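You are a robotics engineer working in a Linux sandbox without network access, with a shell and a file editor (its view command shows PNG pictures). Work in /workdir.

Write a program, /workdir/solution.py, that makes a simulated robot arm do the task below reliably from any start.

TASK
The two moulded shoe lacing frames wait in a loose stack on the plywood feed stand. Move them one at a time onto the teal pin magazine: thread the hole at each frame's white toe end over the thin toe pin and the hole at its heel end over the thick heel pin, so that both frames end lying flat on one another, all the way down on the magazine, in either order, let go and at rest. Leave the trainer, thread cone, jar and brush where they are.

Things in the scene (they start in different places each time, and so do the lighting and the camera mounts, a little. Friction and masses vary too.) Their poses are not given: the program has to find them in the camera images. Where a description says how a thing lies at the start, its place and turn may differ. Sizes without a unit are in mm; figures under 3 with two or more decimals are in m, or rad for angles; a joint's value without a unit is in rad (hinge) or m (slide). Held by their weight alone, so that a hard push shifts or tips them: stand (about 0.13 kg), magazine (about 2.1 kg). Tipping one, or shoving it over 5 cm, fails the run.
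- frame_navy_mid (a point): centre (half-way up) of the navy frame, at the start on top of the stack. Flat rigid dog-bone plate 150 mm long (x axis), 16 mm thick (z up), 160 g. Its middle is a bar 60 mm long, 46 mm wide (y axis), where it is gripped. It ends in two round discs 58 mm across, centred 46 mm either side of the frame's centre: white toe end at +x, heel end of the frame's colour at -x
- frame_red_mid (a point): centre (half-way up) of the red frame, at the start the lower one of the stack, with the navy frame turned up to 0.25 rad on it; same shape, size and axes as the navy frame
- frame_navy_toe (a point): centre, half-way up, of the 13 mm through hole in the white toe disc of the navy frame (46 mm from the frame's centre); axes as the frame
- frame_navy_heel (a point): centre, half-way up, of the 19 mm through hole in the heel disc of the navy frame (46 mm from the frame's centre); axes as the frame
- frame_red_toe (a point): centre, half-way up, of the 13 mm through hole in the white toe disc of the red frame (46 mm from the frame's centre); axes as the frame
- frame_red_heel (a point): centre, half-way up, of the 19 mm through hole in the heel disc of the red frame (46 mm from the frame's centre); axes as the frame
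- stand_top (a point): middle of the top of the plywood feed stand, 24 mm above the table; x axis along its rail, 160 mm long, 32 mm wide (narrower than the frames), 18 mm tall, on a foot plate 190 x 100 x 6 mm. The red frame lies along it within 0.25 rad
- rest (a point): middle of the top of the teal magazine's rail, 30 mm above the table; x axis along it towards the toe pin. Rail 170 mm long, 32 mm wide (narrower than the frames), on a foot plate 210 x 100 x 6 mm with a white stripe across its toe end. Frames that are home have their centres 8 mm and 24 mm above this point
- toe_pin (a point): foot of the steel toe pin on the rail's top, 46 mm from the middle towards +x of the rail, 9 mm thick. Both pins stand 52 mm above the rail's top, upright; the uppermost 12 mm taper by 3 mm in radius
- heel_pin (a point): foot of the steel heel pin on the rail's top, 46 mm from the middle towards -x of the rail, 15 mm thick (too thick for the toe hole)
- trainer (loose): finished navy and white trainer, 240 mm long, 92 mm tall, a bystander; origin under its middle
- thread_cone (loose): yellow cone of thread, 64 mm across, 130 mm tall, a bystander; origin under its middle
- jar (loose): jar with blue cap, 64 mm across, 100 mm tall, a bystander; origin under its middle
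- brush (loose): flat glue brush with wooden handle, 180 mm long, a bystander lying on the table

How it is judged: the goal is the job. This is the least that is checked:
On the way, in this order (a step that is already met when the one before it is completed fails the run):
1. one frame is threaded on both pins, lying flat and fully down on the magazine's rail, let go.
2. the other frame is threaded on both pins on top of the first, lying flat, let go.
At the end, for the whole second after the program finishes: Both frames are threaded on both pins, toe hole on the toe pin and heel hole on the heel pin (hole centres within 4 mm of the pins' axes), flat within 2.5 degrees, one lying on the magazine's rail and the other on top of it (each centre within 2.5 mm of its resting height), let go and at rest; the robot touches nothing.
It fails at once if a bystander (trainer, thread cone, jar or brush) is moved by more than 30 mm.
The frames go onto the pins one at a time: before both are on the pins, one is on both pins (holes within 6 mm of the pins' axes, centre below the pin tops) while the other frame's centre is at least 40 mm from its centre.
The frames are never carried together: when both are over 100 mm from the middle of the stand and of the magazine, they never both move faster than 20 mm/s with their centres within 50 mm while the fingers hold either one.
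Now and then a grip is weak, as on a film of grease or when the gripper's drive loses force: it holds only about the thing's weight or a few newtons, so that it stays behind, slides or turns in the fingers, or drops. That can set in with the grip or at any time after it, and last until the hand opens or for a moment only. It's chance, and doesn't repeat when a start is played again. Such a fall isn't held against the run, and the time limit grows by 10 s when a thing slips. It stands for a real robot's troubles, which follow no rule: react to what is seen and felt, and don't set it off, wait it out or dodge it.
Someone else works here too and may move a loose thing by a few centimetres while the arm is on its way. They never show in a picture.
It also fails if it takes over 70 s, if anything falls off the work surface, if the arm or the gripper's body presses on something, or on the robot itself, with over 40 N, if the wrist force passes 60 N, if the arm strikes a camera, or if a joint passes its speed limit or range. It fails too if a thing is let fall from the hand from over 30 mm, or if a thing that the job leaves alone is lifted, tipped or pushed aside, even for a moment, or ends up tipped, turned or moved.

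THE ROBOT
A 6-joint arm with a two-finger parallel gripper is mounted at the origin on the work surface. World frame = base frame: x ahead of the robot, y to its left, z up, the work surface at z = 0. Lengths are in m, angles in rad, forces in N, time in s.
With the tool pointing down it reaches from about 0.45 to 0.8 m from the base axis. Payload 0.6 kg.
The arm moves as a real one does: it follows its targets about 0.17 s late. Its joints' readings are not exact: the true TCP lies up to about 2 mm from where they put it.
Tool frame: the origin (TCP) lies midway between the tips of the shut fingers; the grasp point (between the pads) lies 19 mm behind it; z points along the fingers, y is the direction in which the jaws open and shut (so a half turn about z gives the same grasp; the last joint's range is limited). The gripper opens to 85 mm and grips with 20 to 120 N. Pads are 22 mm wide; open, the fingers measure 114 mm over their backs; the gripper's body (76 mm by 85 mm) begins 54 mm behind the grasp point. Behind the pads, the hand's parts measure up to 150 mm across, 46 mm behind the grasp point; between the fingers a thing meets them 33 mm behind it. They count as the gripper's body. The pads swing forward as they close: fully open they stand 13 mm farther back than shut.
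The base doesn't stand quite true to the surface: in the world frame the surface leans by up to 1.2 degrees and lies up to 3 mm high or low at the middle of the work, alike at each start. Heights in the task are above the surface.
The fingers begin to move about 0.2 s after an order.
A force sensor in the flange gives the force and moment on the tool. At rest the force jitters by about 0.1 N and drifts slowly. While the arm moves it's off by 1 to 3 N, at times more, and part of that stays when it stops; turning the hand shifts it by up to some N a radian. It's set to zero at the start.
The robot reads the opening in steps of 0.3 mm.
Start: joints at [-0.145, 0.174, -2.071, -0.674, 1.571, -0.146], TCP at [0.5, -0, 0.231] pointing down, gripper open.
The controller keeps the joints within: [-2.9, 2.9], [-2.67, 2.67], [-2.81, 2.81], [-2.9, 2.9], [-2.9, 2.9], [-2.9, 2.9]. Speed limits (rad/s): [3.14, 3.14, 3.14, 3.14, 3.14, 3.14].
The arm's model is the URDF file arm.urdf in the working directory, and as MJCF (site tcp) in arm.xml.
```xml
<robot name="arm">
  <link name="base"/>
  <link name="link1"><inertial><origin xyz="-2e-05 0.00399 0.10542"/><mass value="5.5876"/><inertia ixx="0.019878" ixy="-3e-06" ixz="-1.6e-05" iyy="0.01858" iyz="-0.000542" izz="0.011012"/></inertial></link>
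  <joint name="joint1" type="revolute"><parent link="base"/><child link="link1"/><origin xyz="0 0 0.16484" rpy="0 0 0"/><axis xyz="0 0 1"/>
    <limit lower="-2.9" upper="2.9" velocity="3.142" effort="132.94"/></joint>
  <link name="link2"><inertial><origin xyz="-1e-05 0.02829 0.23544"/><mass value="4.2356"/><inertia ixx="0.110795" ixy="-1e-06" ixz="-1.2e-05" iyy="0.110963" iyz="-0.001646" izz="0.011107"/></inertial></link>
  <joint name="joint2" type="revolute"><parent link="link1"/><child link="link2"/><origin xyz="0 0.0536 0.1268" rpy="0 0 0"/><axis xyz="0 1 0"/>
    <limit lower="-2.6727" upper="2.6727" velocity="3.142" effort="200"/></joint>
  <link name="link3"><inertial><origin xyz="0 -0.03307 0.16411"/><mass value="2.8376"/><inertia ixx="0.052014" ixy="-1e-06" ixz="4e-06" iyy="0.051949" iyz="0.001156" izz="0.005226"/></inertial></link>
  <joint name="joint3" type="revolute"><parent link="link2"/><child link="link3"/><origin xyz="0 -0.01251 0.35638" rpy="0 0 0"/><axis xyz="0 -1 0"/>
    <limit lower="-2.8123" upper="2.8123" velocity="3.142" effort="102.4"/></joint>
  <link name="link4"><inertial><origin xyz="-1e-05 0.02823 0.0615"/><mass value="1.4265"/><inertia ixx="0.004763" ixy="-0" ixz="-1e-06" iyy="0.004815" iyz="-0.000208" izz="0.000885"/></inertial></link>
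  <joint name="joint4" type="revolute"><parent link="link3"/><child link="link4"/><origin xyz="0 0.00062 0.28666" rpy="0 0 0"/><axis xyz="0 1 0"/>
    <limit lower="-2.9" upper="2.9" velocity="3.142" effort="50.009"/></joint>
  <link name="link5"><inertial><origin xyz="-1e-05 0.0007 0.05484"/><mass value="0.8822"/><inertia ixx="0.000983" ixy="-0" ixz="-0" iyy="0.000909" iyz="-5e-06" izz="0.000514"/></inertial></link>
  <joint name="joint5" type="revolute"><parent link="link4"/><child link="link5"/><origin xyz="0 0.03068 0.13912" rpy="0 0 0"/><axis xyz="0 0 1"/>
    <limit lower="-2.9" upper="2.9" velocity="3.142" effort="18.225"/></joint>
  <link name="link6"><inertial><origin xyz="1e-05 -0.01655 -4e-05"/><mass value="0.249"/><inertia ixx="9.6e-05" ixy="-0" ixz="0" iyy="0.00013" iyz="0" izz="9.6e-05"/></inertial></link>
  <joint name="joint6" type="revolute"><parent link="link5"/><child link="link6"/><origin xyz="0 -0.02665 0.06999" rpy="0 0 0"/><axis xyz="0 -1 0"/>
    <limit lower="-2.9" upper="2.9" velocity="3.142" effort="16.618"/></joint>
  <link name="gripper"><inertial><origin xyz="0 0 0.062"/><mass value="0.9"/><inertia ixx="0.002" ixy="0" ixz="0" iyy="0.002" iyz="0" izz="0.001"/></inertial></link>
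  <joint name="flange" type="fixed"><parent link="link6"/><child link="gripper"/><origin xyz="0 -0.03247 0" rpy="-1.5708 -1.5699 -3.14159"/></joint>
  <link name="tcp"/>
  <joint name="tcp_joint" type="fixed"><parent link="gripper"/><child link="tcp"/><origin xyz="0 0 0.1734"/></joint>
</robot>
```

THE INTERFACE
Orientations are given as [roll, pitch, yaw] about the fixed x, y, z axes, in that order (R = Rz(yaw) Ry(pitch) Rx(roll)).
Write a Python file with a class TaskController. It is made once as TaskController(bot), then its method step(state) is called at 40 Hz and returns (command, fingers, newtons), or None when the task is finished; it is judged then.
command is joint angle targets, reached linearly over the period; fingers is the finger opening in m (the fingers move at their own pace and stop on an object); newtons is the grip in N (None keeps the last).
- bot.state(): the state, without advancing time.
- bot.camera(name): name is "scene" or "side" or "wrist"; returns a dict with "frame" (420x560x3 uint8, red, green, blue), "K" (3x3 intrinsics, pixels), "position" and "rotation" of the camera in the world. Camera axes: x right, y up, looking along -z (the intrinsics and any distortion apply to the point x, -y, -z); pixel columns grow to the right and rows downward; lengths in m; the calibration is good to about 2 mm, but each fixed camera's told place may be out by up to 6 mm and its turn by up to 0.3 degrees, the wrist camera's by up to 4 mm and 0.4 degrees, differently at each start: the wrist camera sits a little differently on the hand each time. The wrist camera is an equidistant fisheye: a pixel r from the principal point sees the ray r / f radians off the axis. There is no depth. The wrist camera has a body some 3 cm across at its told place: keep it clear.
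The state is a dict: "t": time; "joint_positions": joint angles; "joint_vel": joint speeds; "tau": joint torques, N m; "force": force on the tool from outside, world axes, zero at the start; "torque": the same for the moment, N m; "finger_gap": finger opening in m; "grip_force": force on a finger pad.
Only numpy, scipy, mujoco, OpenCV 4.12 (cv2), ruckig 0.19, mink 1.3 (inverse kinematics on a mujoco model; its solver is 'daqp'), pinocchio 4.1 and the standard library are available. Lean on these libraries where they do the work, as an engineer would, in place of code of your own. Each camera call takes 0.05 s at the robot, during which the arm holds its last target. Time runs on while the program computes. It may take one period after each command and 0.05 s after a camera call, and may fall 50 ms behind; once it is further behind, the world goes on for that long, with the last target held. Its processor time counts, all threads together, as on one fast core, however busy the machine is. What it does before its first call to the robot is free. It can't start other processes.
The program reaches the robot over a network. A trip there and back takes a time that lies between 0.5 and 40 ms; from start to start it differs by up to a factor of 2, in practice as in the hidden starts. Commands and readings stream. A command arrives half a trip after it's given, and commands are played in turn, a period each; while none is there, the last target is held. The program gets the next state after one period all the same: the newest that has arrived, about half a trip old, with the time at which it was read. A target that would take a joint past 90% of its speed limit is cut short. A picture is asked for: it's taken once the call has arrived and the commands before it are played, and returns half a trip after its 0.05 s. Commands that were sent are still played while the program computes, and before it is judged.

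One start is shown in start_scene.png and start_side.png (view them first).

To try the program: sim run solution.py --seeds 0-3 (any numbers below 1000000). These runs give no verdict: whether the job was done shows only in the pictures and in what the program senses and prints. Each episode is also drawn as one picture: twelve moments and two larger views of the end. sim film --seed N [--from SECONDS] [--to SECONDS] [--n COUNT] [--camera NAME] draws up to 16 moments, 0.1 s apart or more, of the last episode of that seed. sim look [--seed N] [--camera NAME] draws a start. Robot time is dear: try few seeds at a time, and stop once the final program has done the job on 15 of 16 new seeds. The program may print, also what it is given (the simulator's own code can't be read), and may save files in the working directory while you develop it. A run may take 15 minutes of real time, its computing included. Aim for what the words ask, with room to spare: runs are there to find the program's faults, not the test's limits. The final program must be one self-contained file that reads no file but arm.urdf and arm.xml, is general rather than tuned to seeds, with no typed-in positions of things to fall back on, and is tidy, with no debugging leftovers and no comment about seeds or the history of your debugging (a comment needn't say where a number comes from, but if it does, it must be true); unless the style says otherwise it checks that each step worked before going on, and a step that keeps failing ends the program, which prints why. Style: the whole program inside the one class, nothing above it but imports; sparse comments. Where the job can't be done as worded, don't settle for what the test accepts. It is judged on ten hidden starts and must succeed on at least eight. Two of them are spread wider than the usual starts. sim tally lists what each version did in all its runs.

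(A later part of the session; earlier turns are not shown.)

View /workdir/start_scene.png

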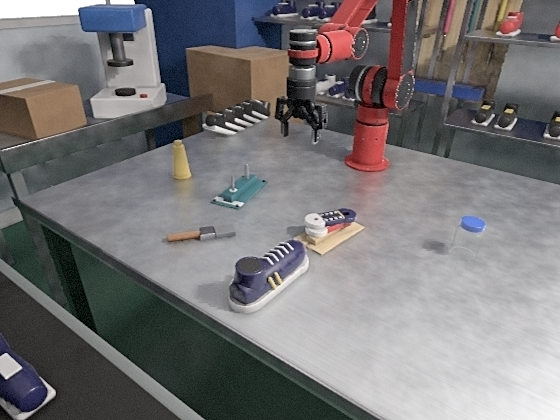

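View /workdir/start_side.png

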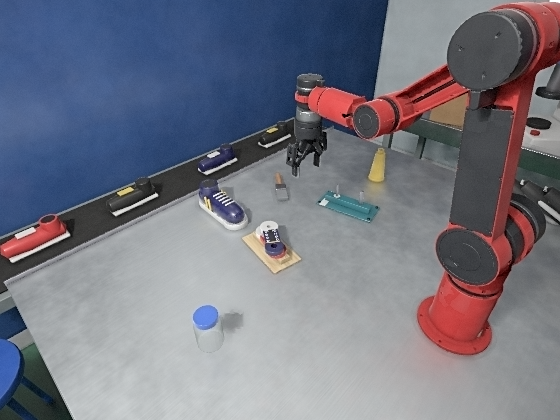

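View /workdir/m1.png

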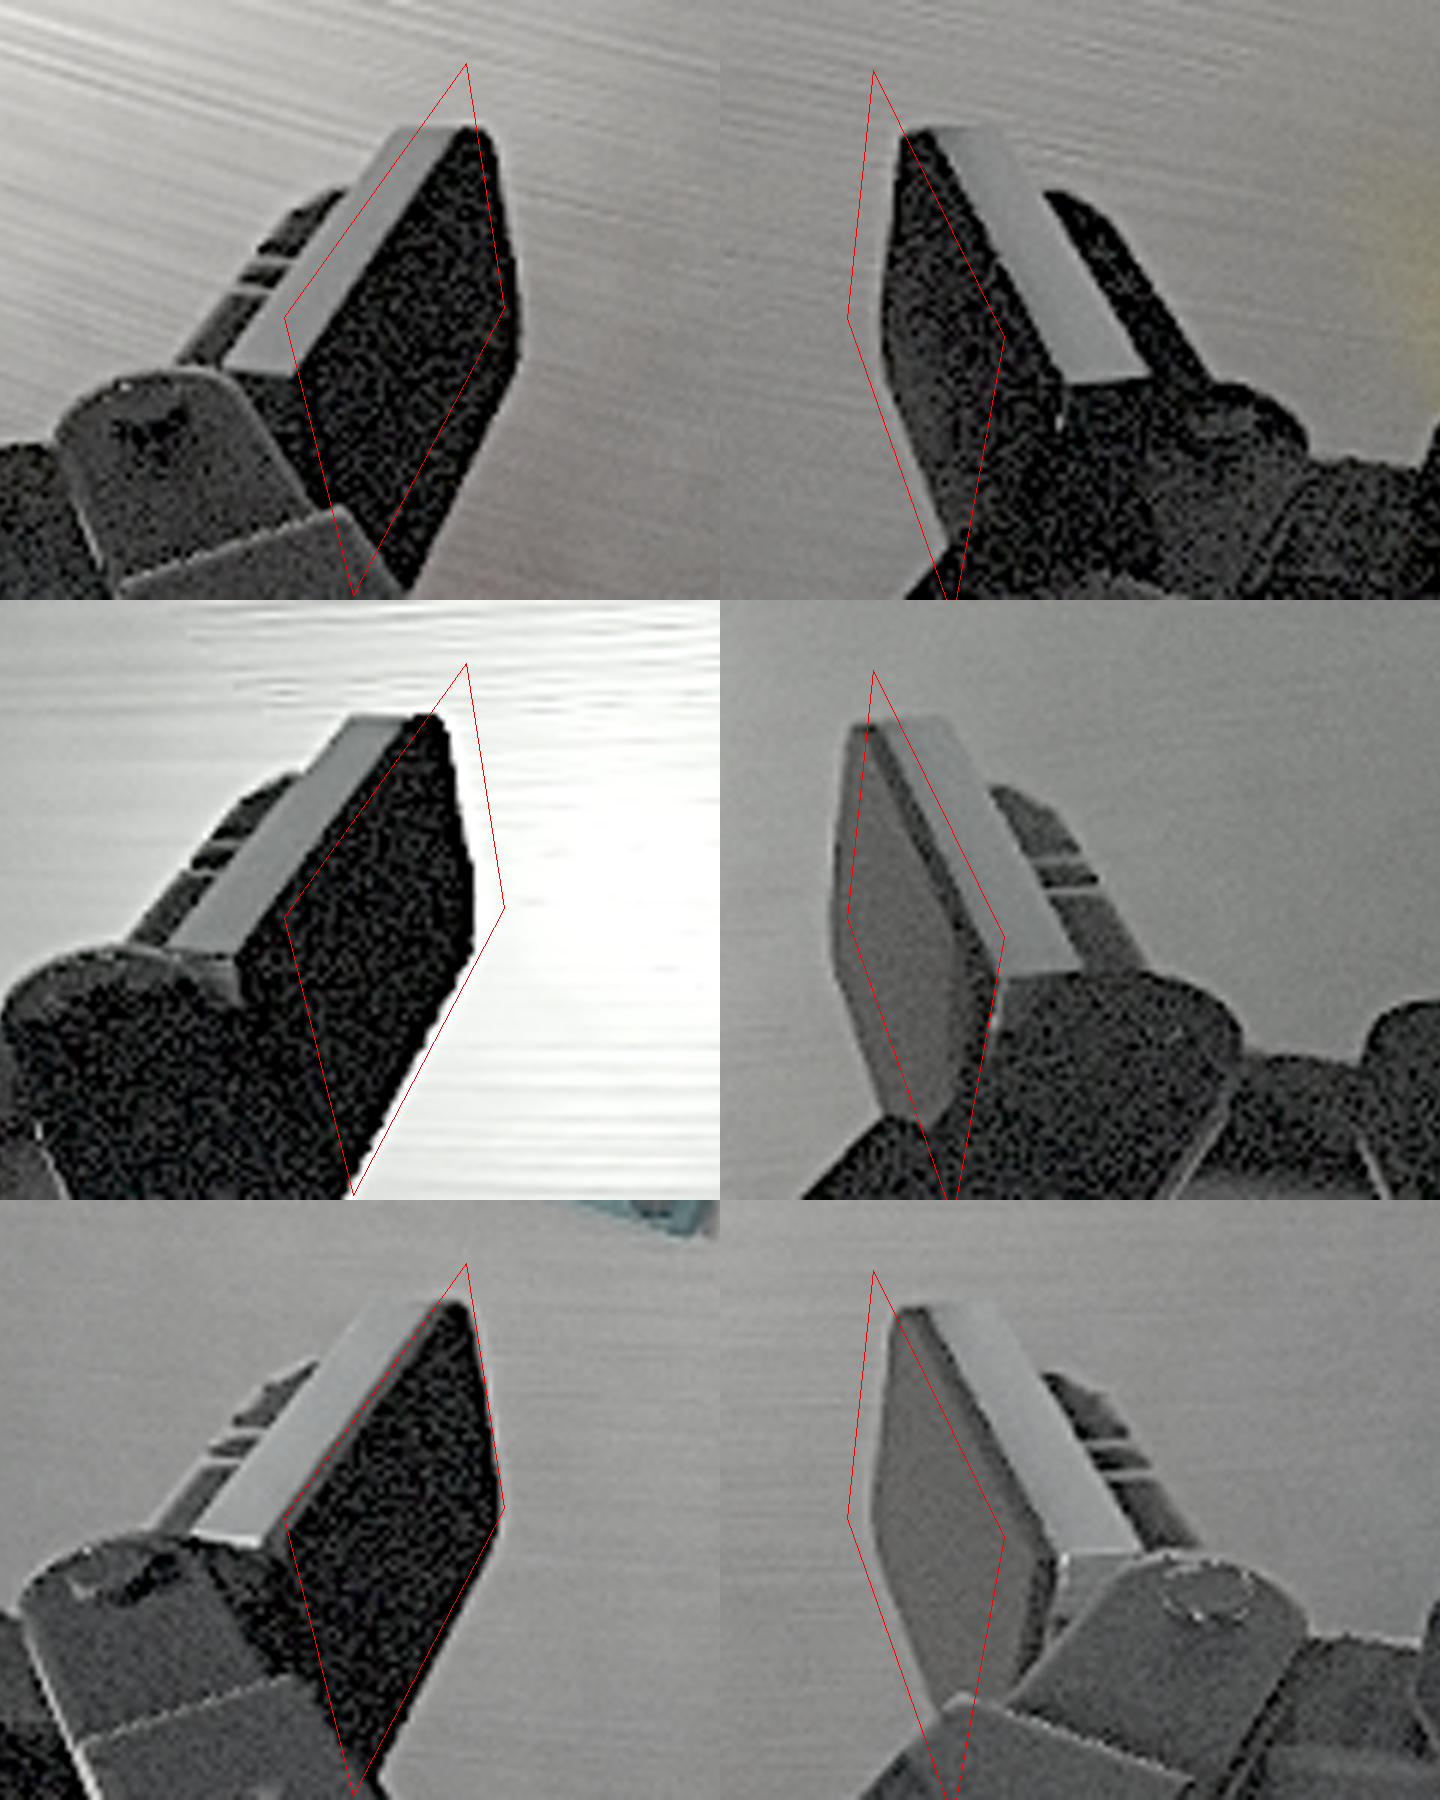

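```bash
cd /workdir; cat > dev/vis.py <<'E'
import numpy as np, cv2, pickle, time
from scipy.optimize import least_squares
from scipy.spatial.transform import Rotation as Rot
np.set_printoptions(precision=3,suppress=True,linewidth=170)
def pose(p=(0,0,0),r=(0,0,0)):
    T=np.eye(4); T[:3,:3]=cv2.Rodrigues(np.array(r,float))[0]; T[:3,3]=p; return T
def tf(T,P): return P@T[:3,:3].T+T[:3,3]
inv=np.linalg.inv
LIGHT=np.array([.58,.58,.58]); DARK=-LIGHT; ANY=np.zeros(3); UNTEAL=np.array([1,-.35,-.35])
def line(a,b,z,ch,wall=0,g=0,step=3):
    a,b=np.array(a,float),np.array(b,float); L=np.linalg.norm(b-a); n=max(2,int(L/step)); t=(b-a)/L
    return [[*(a+(b-a)*(i+.5)/n)/1e3,z/1e3,*t,0,*ch,wall/1e3,g] for i in range(n)]
def arc(c,r,z,ch,wall=0,g=0,a0=0,a1=2*np.pi,step=3):
    n=max(8,int(r*(a1-a0)/step)); A=a0+(a1-a0)*(np.arange(n)+.5)/n
    return [[(c[0]+r*np.cos(a))/1e3,(c[1]+r*np.sin(a))/1e3,z/1e3,-np.sin(a),np.cos(a),0,*ch,wall/1e3,g] for a in A]
def frame_model():
    e=arc((46,0),29,8,ANY,16,0,-2.1,2.1)+arc((-46,0),29,8,ANY,16,1,1.0,5.28)
    e+=line((-26,-23),(26,-23),8,ANY,16,2)+line((26,23),(-26,23),8,ANY,16,2)
    e+=arc((46,0),6.5,8,LIGHT,0,3,step=1.5)+arc((-46,0),9.5,8,ANY,0,4,step=2)
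    for x in (-21,-7,7,21):
        for y in (-14.3,14.3): e+=arc((x,y),4.5,8.5,DARK,0,5+(x==21))
    e+=line((-28,-19),(-28,19),8.5,DARK,0,7)+line((-32,19),(-32,-19),8.5,DARK,0,8)
    return np.array(e)
def mag_model():
    e=line((-103,-50),(66,-50),-24,UNTEAL,6,0)+line((66,50),(-103,50),-24,UNTEAL,6,0)
    e+=line((105,-48),(105,48),-24,UNTEAL,6,1)+line((-105,48),(-105,-48),-24,UNTEAL,6,2)
    e+=line((68,48),(68,26),-24,DARK,0,3)+line((68,-26),(68,-48),-24,DARK,0,3)+line((92,-33),(92,33),-24,DARK,0,4)
    e+=arc((46,0),12,0,DARK,0,5,step=1.5)
    return np.array(e)
def pad_model(gap,z=-13):
    e=[]
    for s in (-1,1):
        y=s*gap/2
        e+=[[x/1e3,y,z/1e3,s,0,0,*LIGHT,0,0] for x in np.arange(-8,8.1,1.)]
        e+=[[-.011,y,(z-d)/1e3,0,0,s,*LIGHT,0,1] for d in np.arange(3,20,1.)]
        e+=[[.011,y+s*.0015,(z-d)/1e3,0,0,-s,*LIGHT,0,2] for d in np.arange(3,32,2.)]
    return np.array(e)
def project(K,P):
    r=np.hypot(P[:,0],P[:,1])+1e-12
    return P[:,:2]*(np.arctan2(r,P[:,2])/r*K[0,0])[:,None]+K[:2,2]
MASK=np.ones((420,560),np.uint8)
cv2.fillPoly(MASK,[np.array([(0,340),(55,308),(100,305),(140,265),(188,265),(188,350),(345,350),(345,265),(395,265),(430,305),(490,310),(560,380),(560,420),(0,420)])],0)
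def view(c):
    T=np.eye(4); T[:3,:3]=Rot.from_euler('xyz',c['rotation']).as_matrix()*[1,-1,-1]; T[:3,3]=c['position']
    return dict(T=T,K=c['K'],img=cv2.GaussianBlur(c['frame'].astype(np.float32),(0,0),.8),raw=c['frame'])
def match(v,E,T,reach,mask=MASK):
    P=E[:,:3].copy(); eye=inv(T)[:3,3]
    P[:,2]-=E[:,9]*(((eye-P)[:,0]*E[:,4]-(eye-P)[:,1]*E[:,3])>0)
    uv=project(v['K'],tf(T,P)); t=project(v['K'],tf(T,P+E[:,3:6]*1e-4))-uv; t/=np.linalg.norm(t,axis=1)[:,None]
    n=np.c_[-t[:,1],t[:,0]]
    ok=(uv>4).all(1)&(uv<[555,415]).all(1); ij=np.clip(uv,0,[559,419]).astype(int)
    if mask is not None: ok&=mask[ij[:,1],ij[:,0]]>0
    s=np.arange(-reach-1,reach+1.01,.5); g=uv[:,None]+n[:,None]*s[:,None]
    pr=sum(cv2.remap(v['img'],(g+k*t[:,None]).astype(np.float32),None,cv2.INTER_LINEAR) for k in (-1,0,1))/3
    d=pr[:,2:]-pr[:,:-2]; s=s[1:-1]
    r=np.where(E[:,6:9].any(1)[:,None],np.einsum('nsc,nc->ns',d,E[:,6:9]),np.linalg.norm(d,axis=2))
    pk=(r[:,1:-1]>=r[:,2:])&(r[:,1:-1]>r[:,:-2])
    sc=np.where(pk,r[:,1:-1],0)*np.exp(-.5*(s[1:-1]/reach*1.3)**2); k=sc.argmax(1)+1; i=np.arange(len(k))
    a,b,c=r[i,k-1],r[i,k],r[i,k+1]; off=s[k]+.25*(a-c)/np.minimum(a-2*b+c,-1e-6)
    hit=ok&(sc.max(1)>3)
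    return dict(P=P[hit],n=n[hit],uv=(uv+n*off[:,None])[hit],w=np.minimum(b[hit]/12,1),off=off[hit],g=E[hit,10],nvis=ok.sum())
def draw(v,E,T,m,sc=2):
    im=cv2.resize(((v['raw'][...,::-1]/255.)**.7*255).astype(np.uint8),None,fx=sc,fy=sc,interpolation=cv2.INTER_CUBIC)
    for p in project(v['K'],tf(T,E[:,:3])): cv2.circle(im,tuple(((p+.5)*sc).astype(int).tolist()),1,(0,0,255),-1)
    for p in m['uv']: cv2.circle(im,tuple(((p+.5)*sc).astype(int).tolist()),1,(0,255,0),-1)
    return im
NOM=np.eye(4); NOM[:3,:3]=Rot.from_euler('xyz',[2.8513,.0003,1.5705]).as_matrix()*[1,-1,-1]; NOM[:3,3]=[.0726,.0088,-.1429]
def bundle(bodies,freeK=False,reaches=(14,10,6,4,2,2,2)):
    # bodies: (E,T,views)
    D=np.eye(4); Ts=[b[1] for b in bodies]; K0=bodies[0][2][0]['K'].copy(); x=np.zeros(9+6*len(Ts))
    def un(x):
        K=K0.copy(); K[0,0]+=x[6]; K[:2,2]+=x[7:9]
        return inv(NOM)@pose(x[:3]/1e3)@NOM@pose(r=x[3:6]/1e3),[T@pose(x[9+6*i:12+6*i]/1e3,x[12+6*i:15+6*i]/1e3) for i,T in enumerate(Ts)],K
    for reach in reaches:
        D,TT,K=un(x)
        M=[(i,v,match(dict(v,K=K),b[0],inv(v['T']@D)@TT[i],reach)) for i,b in enumerate(bodies) for v in b[2]]
        def res(x):
            D,TT,K=un(x)
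            return np.concatenate([((project(K,tf(inv(v['T']@D)@TT[i],m['P']))-m['uv'])*m['n']).sum(1)*m['w'] for i,v,m in M]+[x[:3]/10,x[3:6]/20,x[6:9]*(.01 if freeK else 30)])
        x=least_squares(res,x,loss='soft_l1' if reach>4 else 'cauchy',f_scale=.4,max_nfev=12).x
    D,TT,K=un(x); return x,D,TT,M
if __name__=='__main__':
  for f,mg,fr in ((1,(.507,-.133,.2346),(.51,.18,-.12)),(2,(.4965,.136,-.085),(.483,-.313,.19))):
    pics,_=pickle.load(open(f'data/c_{f}.pkl','rb')); V=[view(c) for c in pics]
    B=[(mag_model(),pose((*mg[:2],.03),(0,0,mg[2])),V[2:9]),(frame_model(),pose((*fr[:2],.048),(0,0,fr[2])),V[9:14])]
    for fk in (True,False):
        x,D,TT,M=bundle(B,fk); print('mount',x[:9])
        for T in TT: print(T[:3,3]*1e3,np.degrees(T[:2,2]))
        print([round(np.median(abs(m['off'])),2) for _,_,m in M])
    for i in (0,1):
        g=np.concatenate([m['g'] for j,_,m in M if j==i]); o=np.concatenate([m['off'] for j,_,m in M if j==i])
        print({int(k):round(np.median(o[g==k]),2) for k in set(g)})
    ims=[draw(v,B[i][0],inv(v['T']@D)@TT[i],m) for i,v,m in M]
    Ep=pad_model(.0855); m=match(V[4],Ep,inv(NOM@D),5,None); print('pads',[m['off'][m['g']==k] for k in range(3)])
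    ims[2]=draw(V[4],Ep,inv(NOM@D),m)
    cv2.imwrite(f'm{f}.png',np.vstack([np.hstack([ims[2],ims[5]]),np.hstack([ims[8],ims[10]])]))
E
python dev/vis.py
```

View /workdir/m1.png

```text
mount [  1.41   -2.155   2.658 -11.596  10.283   3.26   -0.489   2.543   4.989]
[ 520.024 -131.211   28.093] [-0.953  1.092]
[512.051 186.259  47.356] [7.565 6.334]
[np.float64(0.19), np.float64(0.09), np.float64(0.25), np.float64(0.21), np.float64(0.16), np.float64(0.19), np.float64(0.25), np.float64(0.74), np.float64(0.87), np.float64(0.74), np.float64(0.98), np.float64(0.83)]
mount [ 1.761 -2.12   2.322  3.245  2.534  0.863 -0.001  0.     0.001]
[ 520.075 -131.224   28.072] [-0.938  1.039]
[512.134 185.185  50.536] [7.85  7.956]
[np.float64(0.21), np.float64(0.08), np.float64(0.27), np.float64(0.2), np.float64(0.18), np.float64(0.22), np.float64(0.22), np.float64(0.86), np.float64(0.72), np.float64(0.78), np.float64(0.67), np.float64(0.78)]
{0: np.float64(-0.11), 1: np.float64(-0.22), 2: np.float64(0.01), 3: np.float64(-0.07), 4: np.float64(0.22), 5: np.float64(0.09)}
{0: np.float64(-0.01), 1: np.float64(0.05), 2: np.float64(-0.08), 3: np.float64(-1.11), 4: np.float64(-0.02), 5: np.float64(-0.19), 6: np.float64(0.33), 7: np.float64(-0.04), 8: np.float64(-0.14)}
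pads [array([-4.107, -4.149, -4.162, -4.235, -4.191, -4.39 , -4.564,  1.681,  1.793, -4.707, -4.858, -4.233, -4.402, -4.468, -4.235, -4.085, -2.471, -2.586,  2.653,  2.617,
       -2.912, -2.71 , -2.694, -2.936,  3.207, -3.119, -2.948, -2.929, -2.948, -2.7  , -2.664, -2.739]), array([ 1.637,  1.65 , -4.097, -4.109,  1.922,  1.85 ,  2.178,  2.607,  2.027,  1.786, -4.359, -4.198, -4.401, -4.583,  3.52 , -2.229, -2.206, -2.044, -2.022, -2.369,
       -2.118, -2.091, -2.138, -2.092, -1.987, -2.159, -2.317, -2.135]), array([2.718, 2.945, 2.558, 2.575])]
mount [  1.713   0.974   3.387 -13.318   1.081   3.011  -0.028  -0.848   4.974]
[505.123 140.15   22.379] [-0.98   1.637]
[ 475.425 -309.025   46.316] [-0.933  1.021]
[np.float64(0.25), np.float64(0.18), np.float64(0.26), np.float64(0.2), np.float64(0.14), np.float64(0.2), np.float64(0.14), np.float64(0.43), np.float64(0.5), np.float64(0.53), np.float64(0.54), np.float64(0.45)]
mount [ 1.662  0.961  3.118  2.253  3.716  4.379 -0.    -0.     0.   ]
[505.115 140.145  22.673] [-1.023  1.643]
[ 475.442 -309.024   46.584] [-0.957  0.982]
[np.float64(0.3), np.float64(0.18), np.float64(0.27), np.float64(0.18), np.float64(0.15), np.float64(0.2), np.float64(0.16), np.float64(0.43), np.float64(0.51), np.float64(0.51), np.float64(0.54), np.float64(0.44)]
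{0: np.float64(-0.09), 1: np.float64(0.28), 2: np.float64(0.01), 3: np.float64(0.16), 4: np.float64(-0.03), 5: np.float64(0.13)}
{0: np.float64(-0.56), 1: np.float64(-0.27), 2: np.float64(0.62), 3: np.float64(0.58), 4: np.float64(0.47), 5: np.float64(-0.41), 6: np.float64(-0.55), 7: np.float64(0.03), 8: np.float64(-0.3)}
pads [array([-3.327, -3.652, -3.97 ,  1.659,  2.111,  2.237, -4.227, -4.231, -4.159, -4.161,  2.483, -4.163, -4.05 ,  0.23 ,  0.136,  0.053, -0.052,  0.345,  0.222,  0.757,
        0.975,  0.553,  0.177]), array([-1.954, -2.048, -2.088, -2.168, -2.102, -1.958, -2.105, -2.113, -2.017, -1.92 , -1.968, -1.867, -1.733, -1.84 , -1.731, -1.679, -1.741,  1.836,  1.777,  1.717,
        1.242]), array([4.661, 4.675, 4.766, 4.798, 4.941, 5.1  , 5.211])]
```

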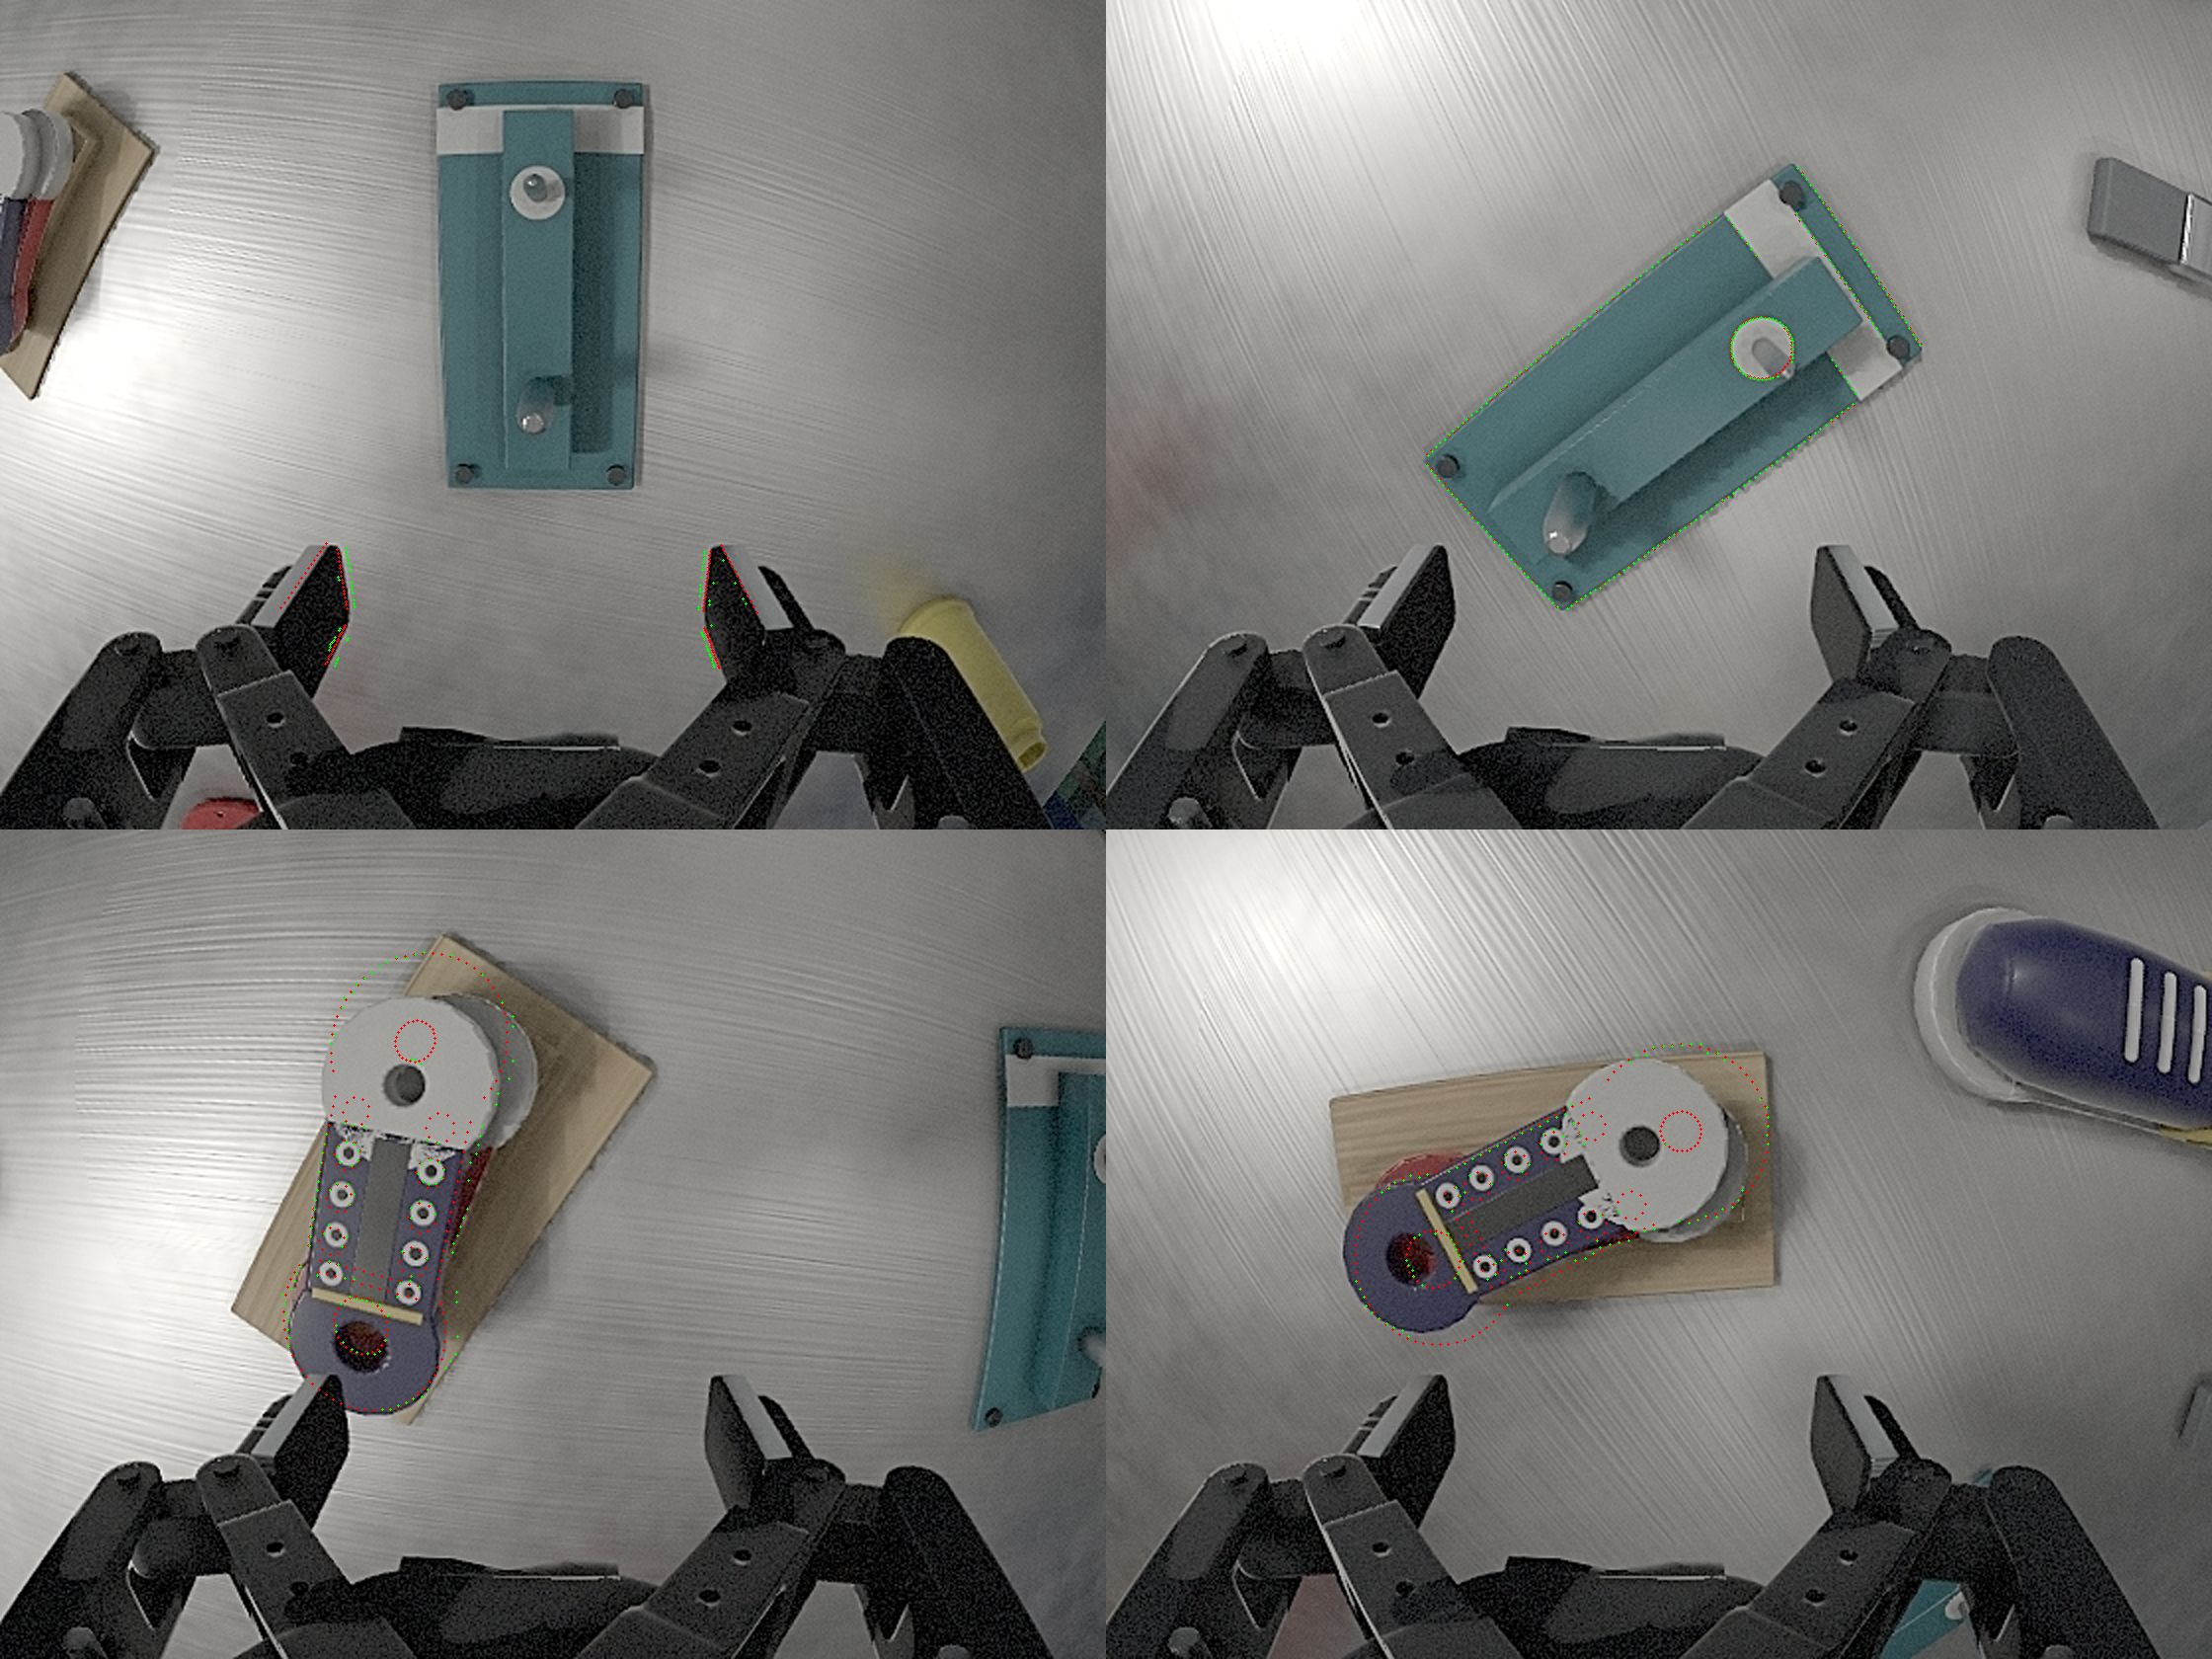

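```bash
cd /workdir; sed -i 's/\*LIGHT,0,0\]/*DARK,0,0]/; s/\*LIGHT,0,1\]/*DARK,0,1]/; s/\*LIGHT,0,2\]/*DARK,0,2]/; s/(.51,.18,-.12)/(.499,.185,-.12)/; s/(.483,-.313,.19)/(.477,-.309,.19)/' dev/vis.py; python dev/vis.py | sed 's/np.float64//g'
```

View /workdir/m2.png

```text
mount [  2.332  -2.024   3.882 -12.317   7.886   1.567  -0.266   1.877   4.508]
[ 520.312 -131.181   26.667] [-0.789  1.028]
[498.978 189.896  39.563] [-1.113  0.688]
[(0.18), (0.09), (0.28), (0.21), (0.18), (0.25), (0.18), (0.42), (0.45), (0.44), (0.44), (0.55)]
mount [ 2.372 -2.062  3.351  1.772  2.274  0.162 -0.     0.     0.001]
[ 520.298 -131.176   27.023] [-0.82   0.997]
[498.918 189.867  40.05 ] [-1.074  0.498]
[(0.2), (0.09), (0.29), (0.2), (0.2), (0.25), (0.19), (0.4), (0.47), (0.4), (0.44), (0.55)]
{0: (-0.07), 1: (-0.18), 2: (0.03), 3: (-0.07), 4: (0.25), 5: (0.1)}
{0: (-0.5), 1: (-0.28), 2: (0.19), 3: (0.44), 4: (0.58), 5: (-0.46), 6: (-0.62), 7: (-0.1), 8: (-0.32)}
pads [array([-1.877, -2.053, -2.354, -2.201, -2.152, -2.434, -2.51 , -2.339, -2.316, -2.343, -2.229, -2.213, -2.332, -2.132, -2.118, -2.303, -2.108,  0.473,  0.109, -0.127,
       -0.173, -0.426, -0.487, -0.533, -0.376, -0.379, -0.449, -0.37 , -0.104, -0.158, -0.406, -0.471, -0.479, -0.16 ]), array([-0.945, -0.989, -1.033, -0.973, -0.878, -0.924, -0.938, -1.052, -1.083, -1.109, -1.154, -1.077, -1.042, -1.055, -1.057, -1.213, -1.234,  1.107,  1.125,  1.131,
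        1.142,  1.189,  1.249,  1.223,  1.255,  1.226,  1.252,  1.302,  1.321,  1.428,  1.35 ,  1.306,  1.35 ,  1.31 ]), array([ 1.281,  1.435,  1.339,  1.353,  1.301,  1.417,  1.43 ,  1.456,  1.448,  1.53 ,  1.492,  1.475,  1.526,  1.529,  1.603, -0.409, -0.543, -0.583, -0.582, -0.518,
       -0.754, -0.695, -0.9  , -0.572, -0.525, -0.838, -0.822, -0.962, -0.755, -0.789])]
mount [  1.719   0.976   3.381 -13.38    0.872   3.005  -0.016  -0.913   4.991]
[505.123 140.15   22.376] [-0.982  1.634]
[ 475.422 -309.023   46.307] [-0.942  1.007]
[(0.25), (0.18), (0.25), (0.2), (0.14), (0.19), (0.14), (0.43), (0.5), (0.53), (0.55), (0.44)]
mount [ 1.672  0.962  3.143  2.215  3.713  4.413 -0.    -0.     0.   ]
[505.116 140.146  22.652] [-1.022  1.645]
[ 475.437 -309.03    46.536] [-0.947  1.029]
[(0.3), (0.18), (0.27), (0.18), (0.15), (0.2), (0.16), (0.42), (0.51), (0.5), (0.54), (0.44)]
{0: (-0.09), 1: (0.28), 2: (0.02), 3: (0.16), 4: (-0.03), 5: (0.13)}
{0: (-0.55), 1: (-0.26), 2: (0.61), 3: (0.58), 4: (0.5), 5: (-0.42), 6: (-0.54), 7: (0.04), 8: (-0.29)}
pads [array([-0.002, -0.322, -0.617, -0.96 , -1.238, -1.446, -1.119, -1.069, -0.966, -0.953, -0.985, -0.71 , -0.865, -1.052, -1.182, -0.91 , -1.   , -1.923, -2.27 , -2.38 ,
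       -2.182, -2.103, -2.209, -2.43 , -2.516, -2.595, -2.767, -2.409, -2.406, -2.47 , -2.5  , -2.469, -2.265, -2.381]), array([ 1.123,  1.181,  1.011,  0.969,  1.127,  1.184,  1.109,  1.101,  1.091,  1.234,  1.078,  1.063,  1.198,  1.262,  1.158,  1.257,  1.319, -1.137, -1.047, -1.031,
       -1.034, -1.106, -1.098, -1.166, -1.23 , -1.264, -1.198, -1.188, -1.191, -1.198, -1.259, -1.217, -1.33 , -1.38 ]), array([-0.947, -0.65 , -0.665, -0.641, -0.63 , -0.754, -0.774, -0.743, -0.876, -0.803, -0.856, -0.798, -0.856, -0.975, -0.95 ,  1.529,  1.458,  1.411,  1.453,  1.502,
        1.58 ,  1.494,  1.495,  1.858,  1.638,  1.743,  1.736,  1.973,  2.055,  1.995])]
```

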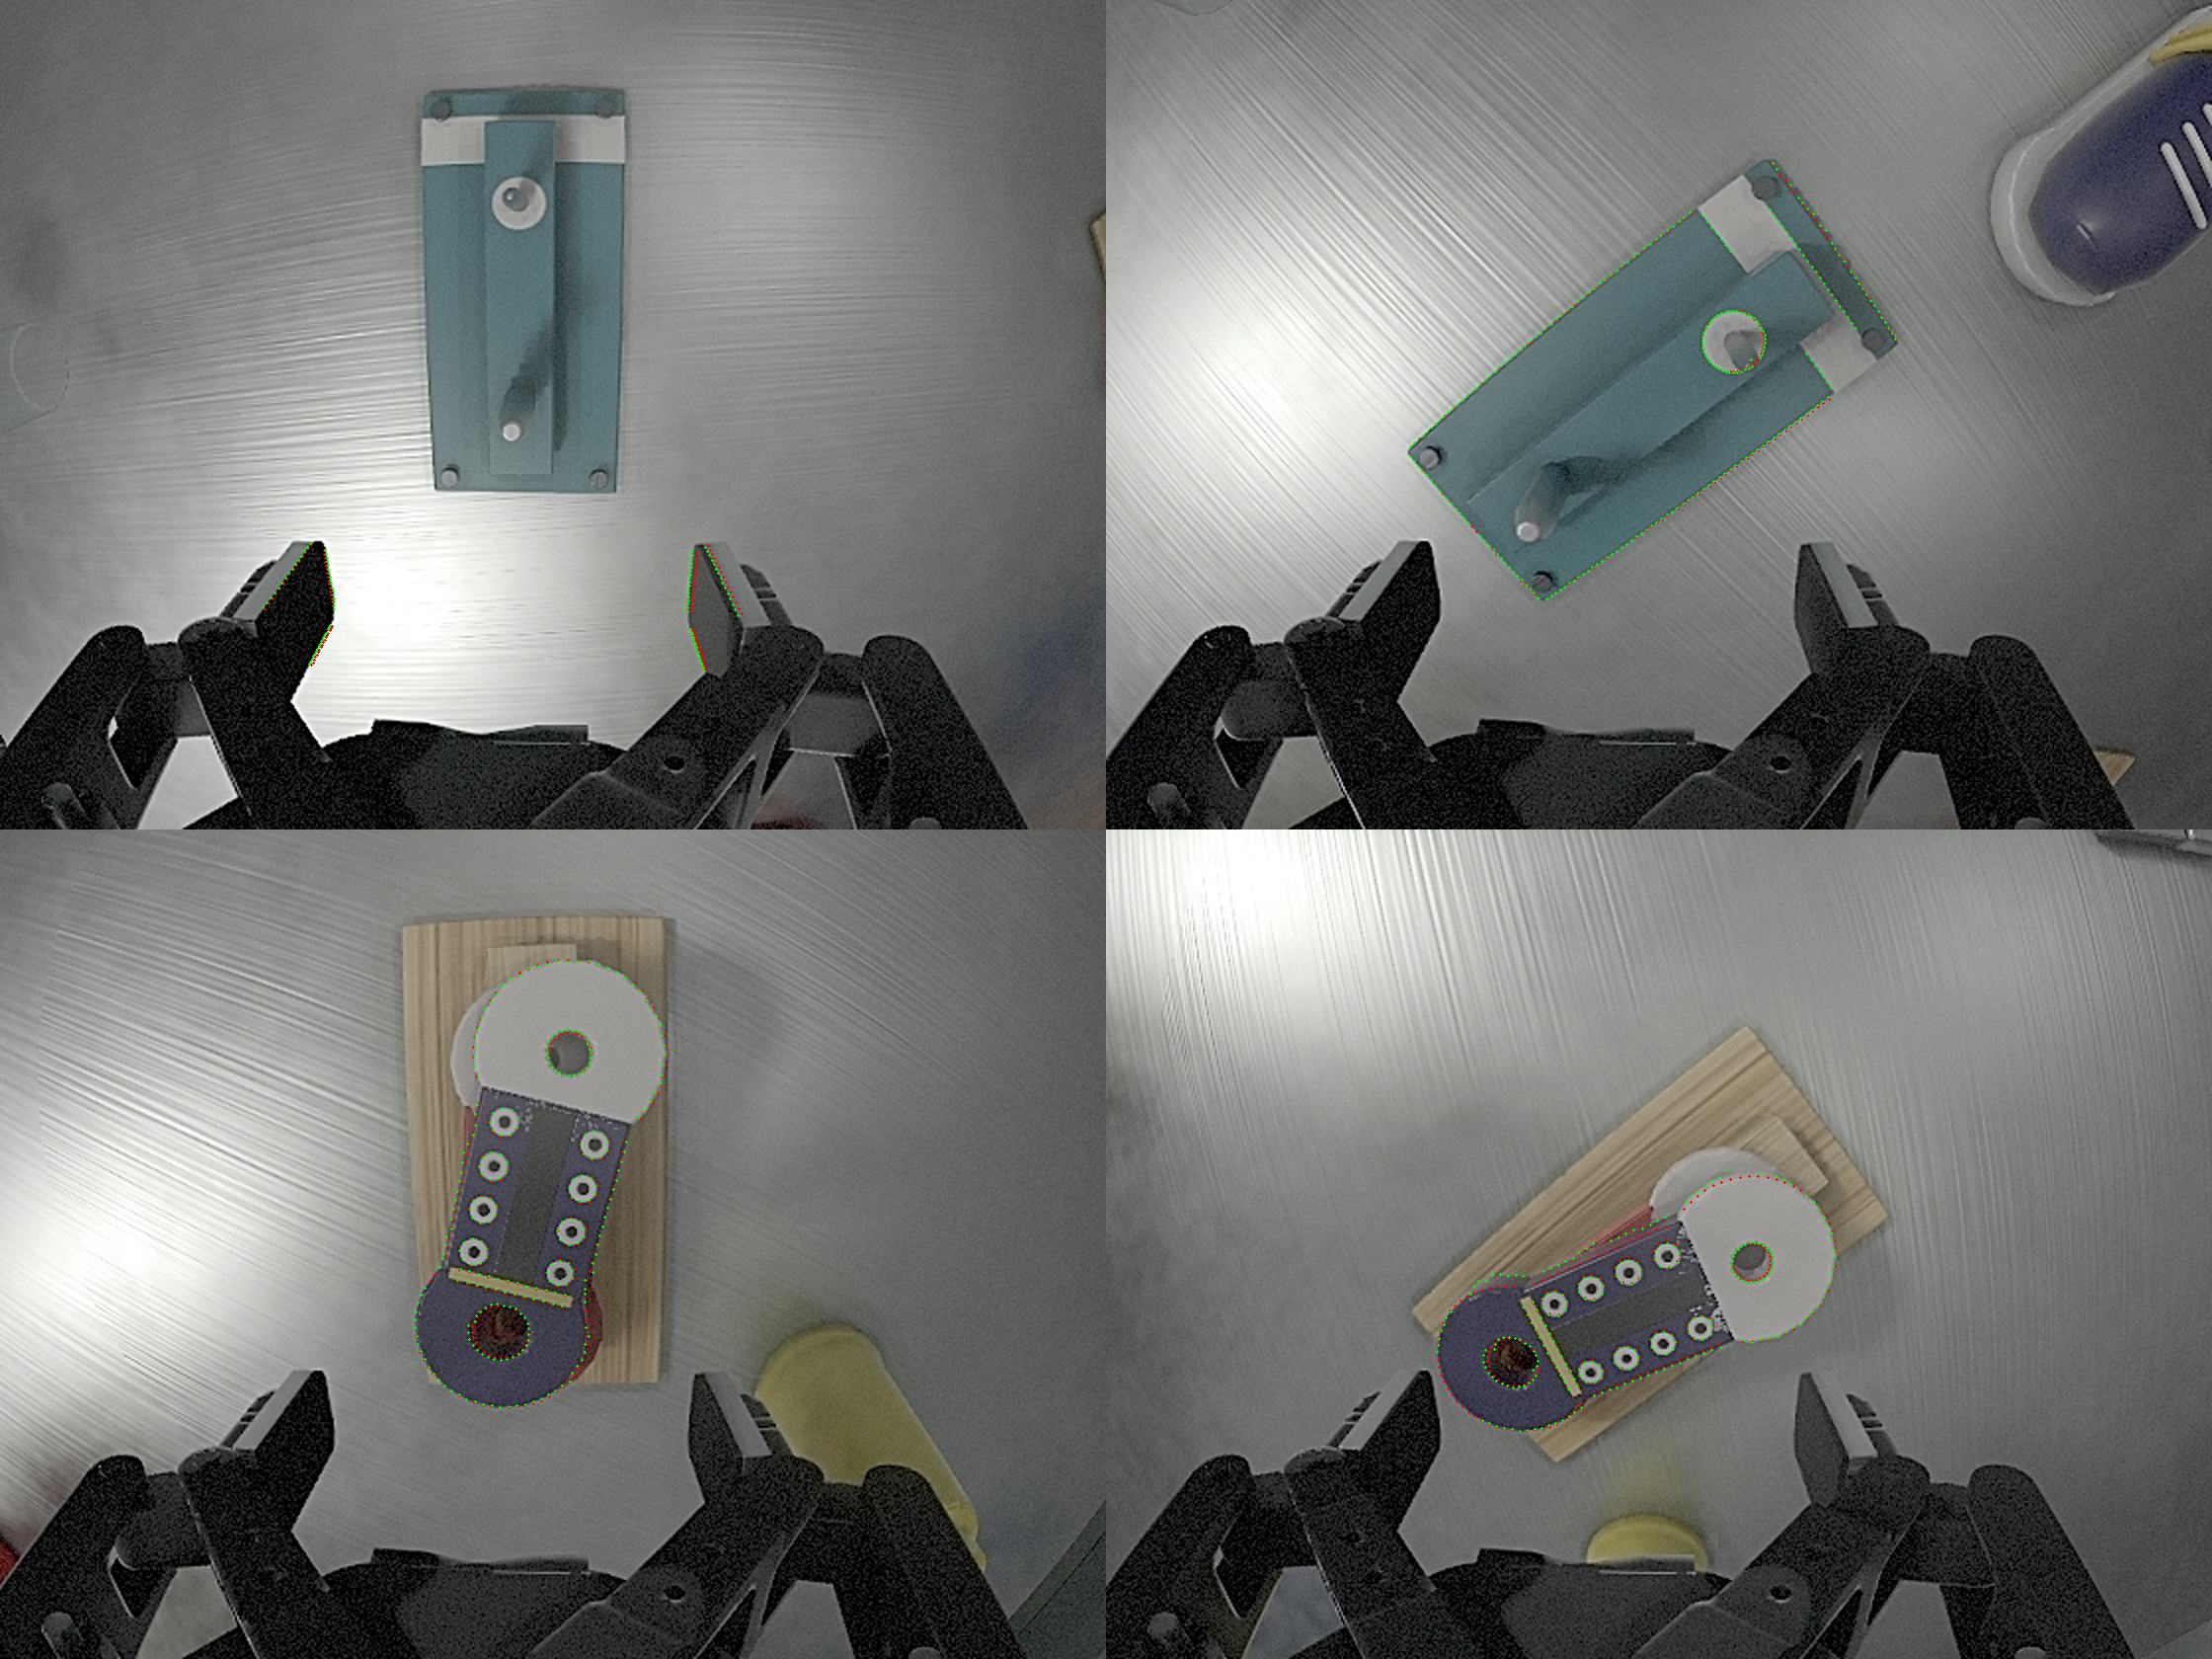

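```bash
cd /workdir; cat > dev/pads.py <<'E'
import sys; sys.path.insert(0,'dev')
from vis import *
pics,_=pickle.load(open('data/c_1.pkl','rb'))
E=pad_model(.0855); X=[]
for i in [1]+list(range(10,19)):
    v=view(dict(pics[2],frame=cv2.imread(f'pics/look_{i}.png')[...,::-1].copy())); x=np.zeros(3)
    for reach in (12,8,4,2):
        m=match(v,E,inv(pose(x/1e3)@NOM),reach,None)
        x=least_squares(lambda x:((project(v['K'],tf(inv(pose(x/1e3)@NOM),m['P']))-m['uv'])*m['n']).sum(1)*m['w'],x,loss='soft_l1',f_scale=.4).x
    m=match(v,E,inv(pose(x/1e3)@NOM),2,None); X.append(x)
    print(i,x,np.linalg.norm(x).round(1),np.array([np.median(m['off'][m['g']==k]) for k in range(3)]),len(m['g']),len(E))
print(np.mean(X,0))
E
python dev/pads.py
```

```text
1 [ 2.382 -2.216  2.365] 4.0 [-0.055  0.472  0.289] 98 98
10 [1.783 1.808 1.78 ] 3.1 [-0.049  0.364  0.217] 98 98
11 [ 3.222 -1.443  0.406] 3.6 [0.062 0.389 0.234] 98 98
12 [-0.039 -1.069  2.68 ] 2.9 [-0.039  0.238  0.212] 98 98
13 [-0.483 -1.051 -2.015] 2.3 [0.004 0.163 0.131] 98 98
14 [-2.523 -1.869 -0.749] 3.2 [0.034 0.342 0.26 ] 98 98
15 [ 0.306 -2.168  4.015] 4.6 [-0.024  0.33   0.203] 98 98
16 [0.459 0.181 1.823] 1.9 [0.01  0.281 0.179] 97 98
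17 [1.063 0.525 1.612] 2.0 [0.08  0.237 0.275] 98 98
18 [ 0.261 -2.517  1.863] 3.1 [-0.023  0.274  0.152] 98 98
[ 0.643 -0.982  1.378]
```

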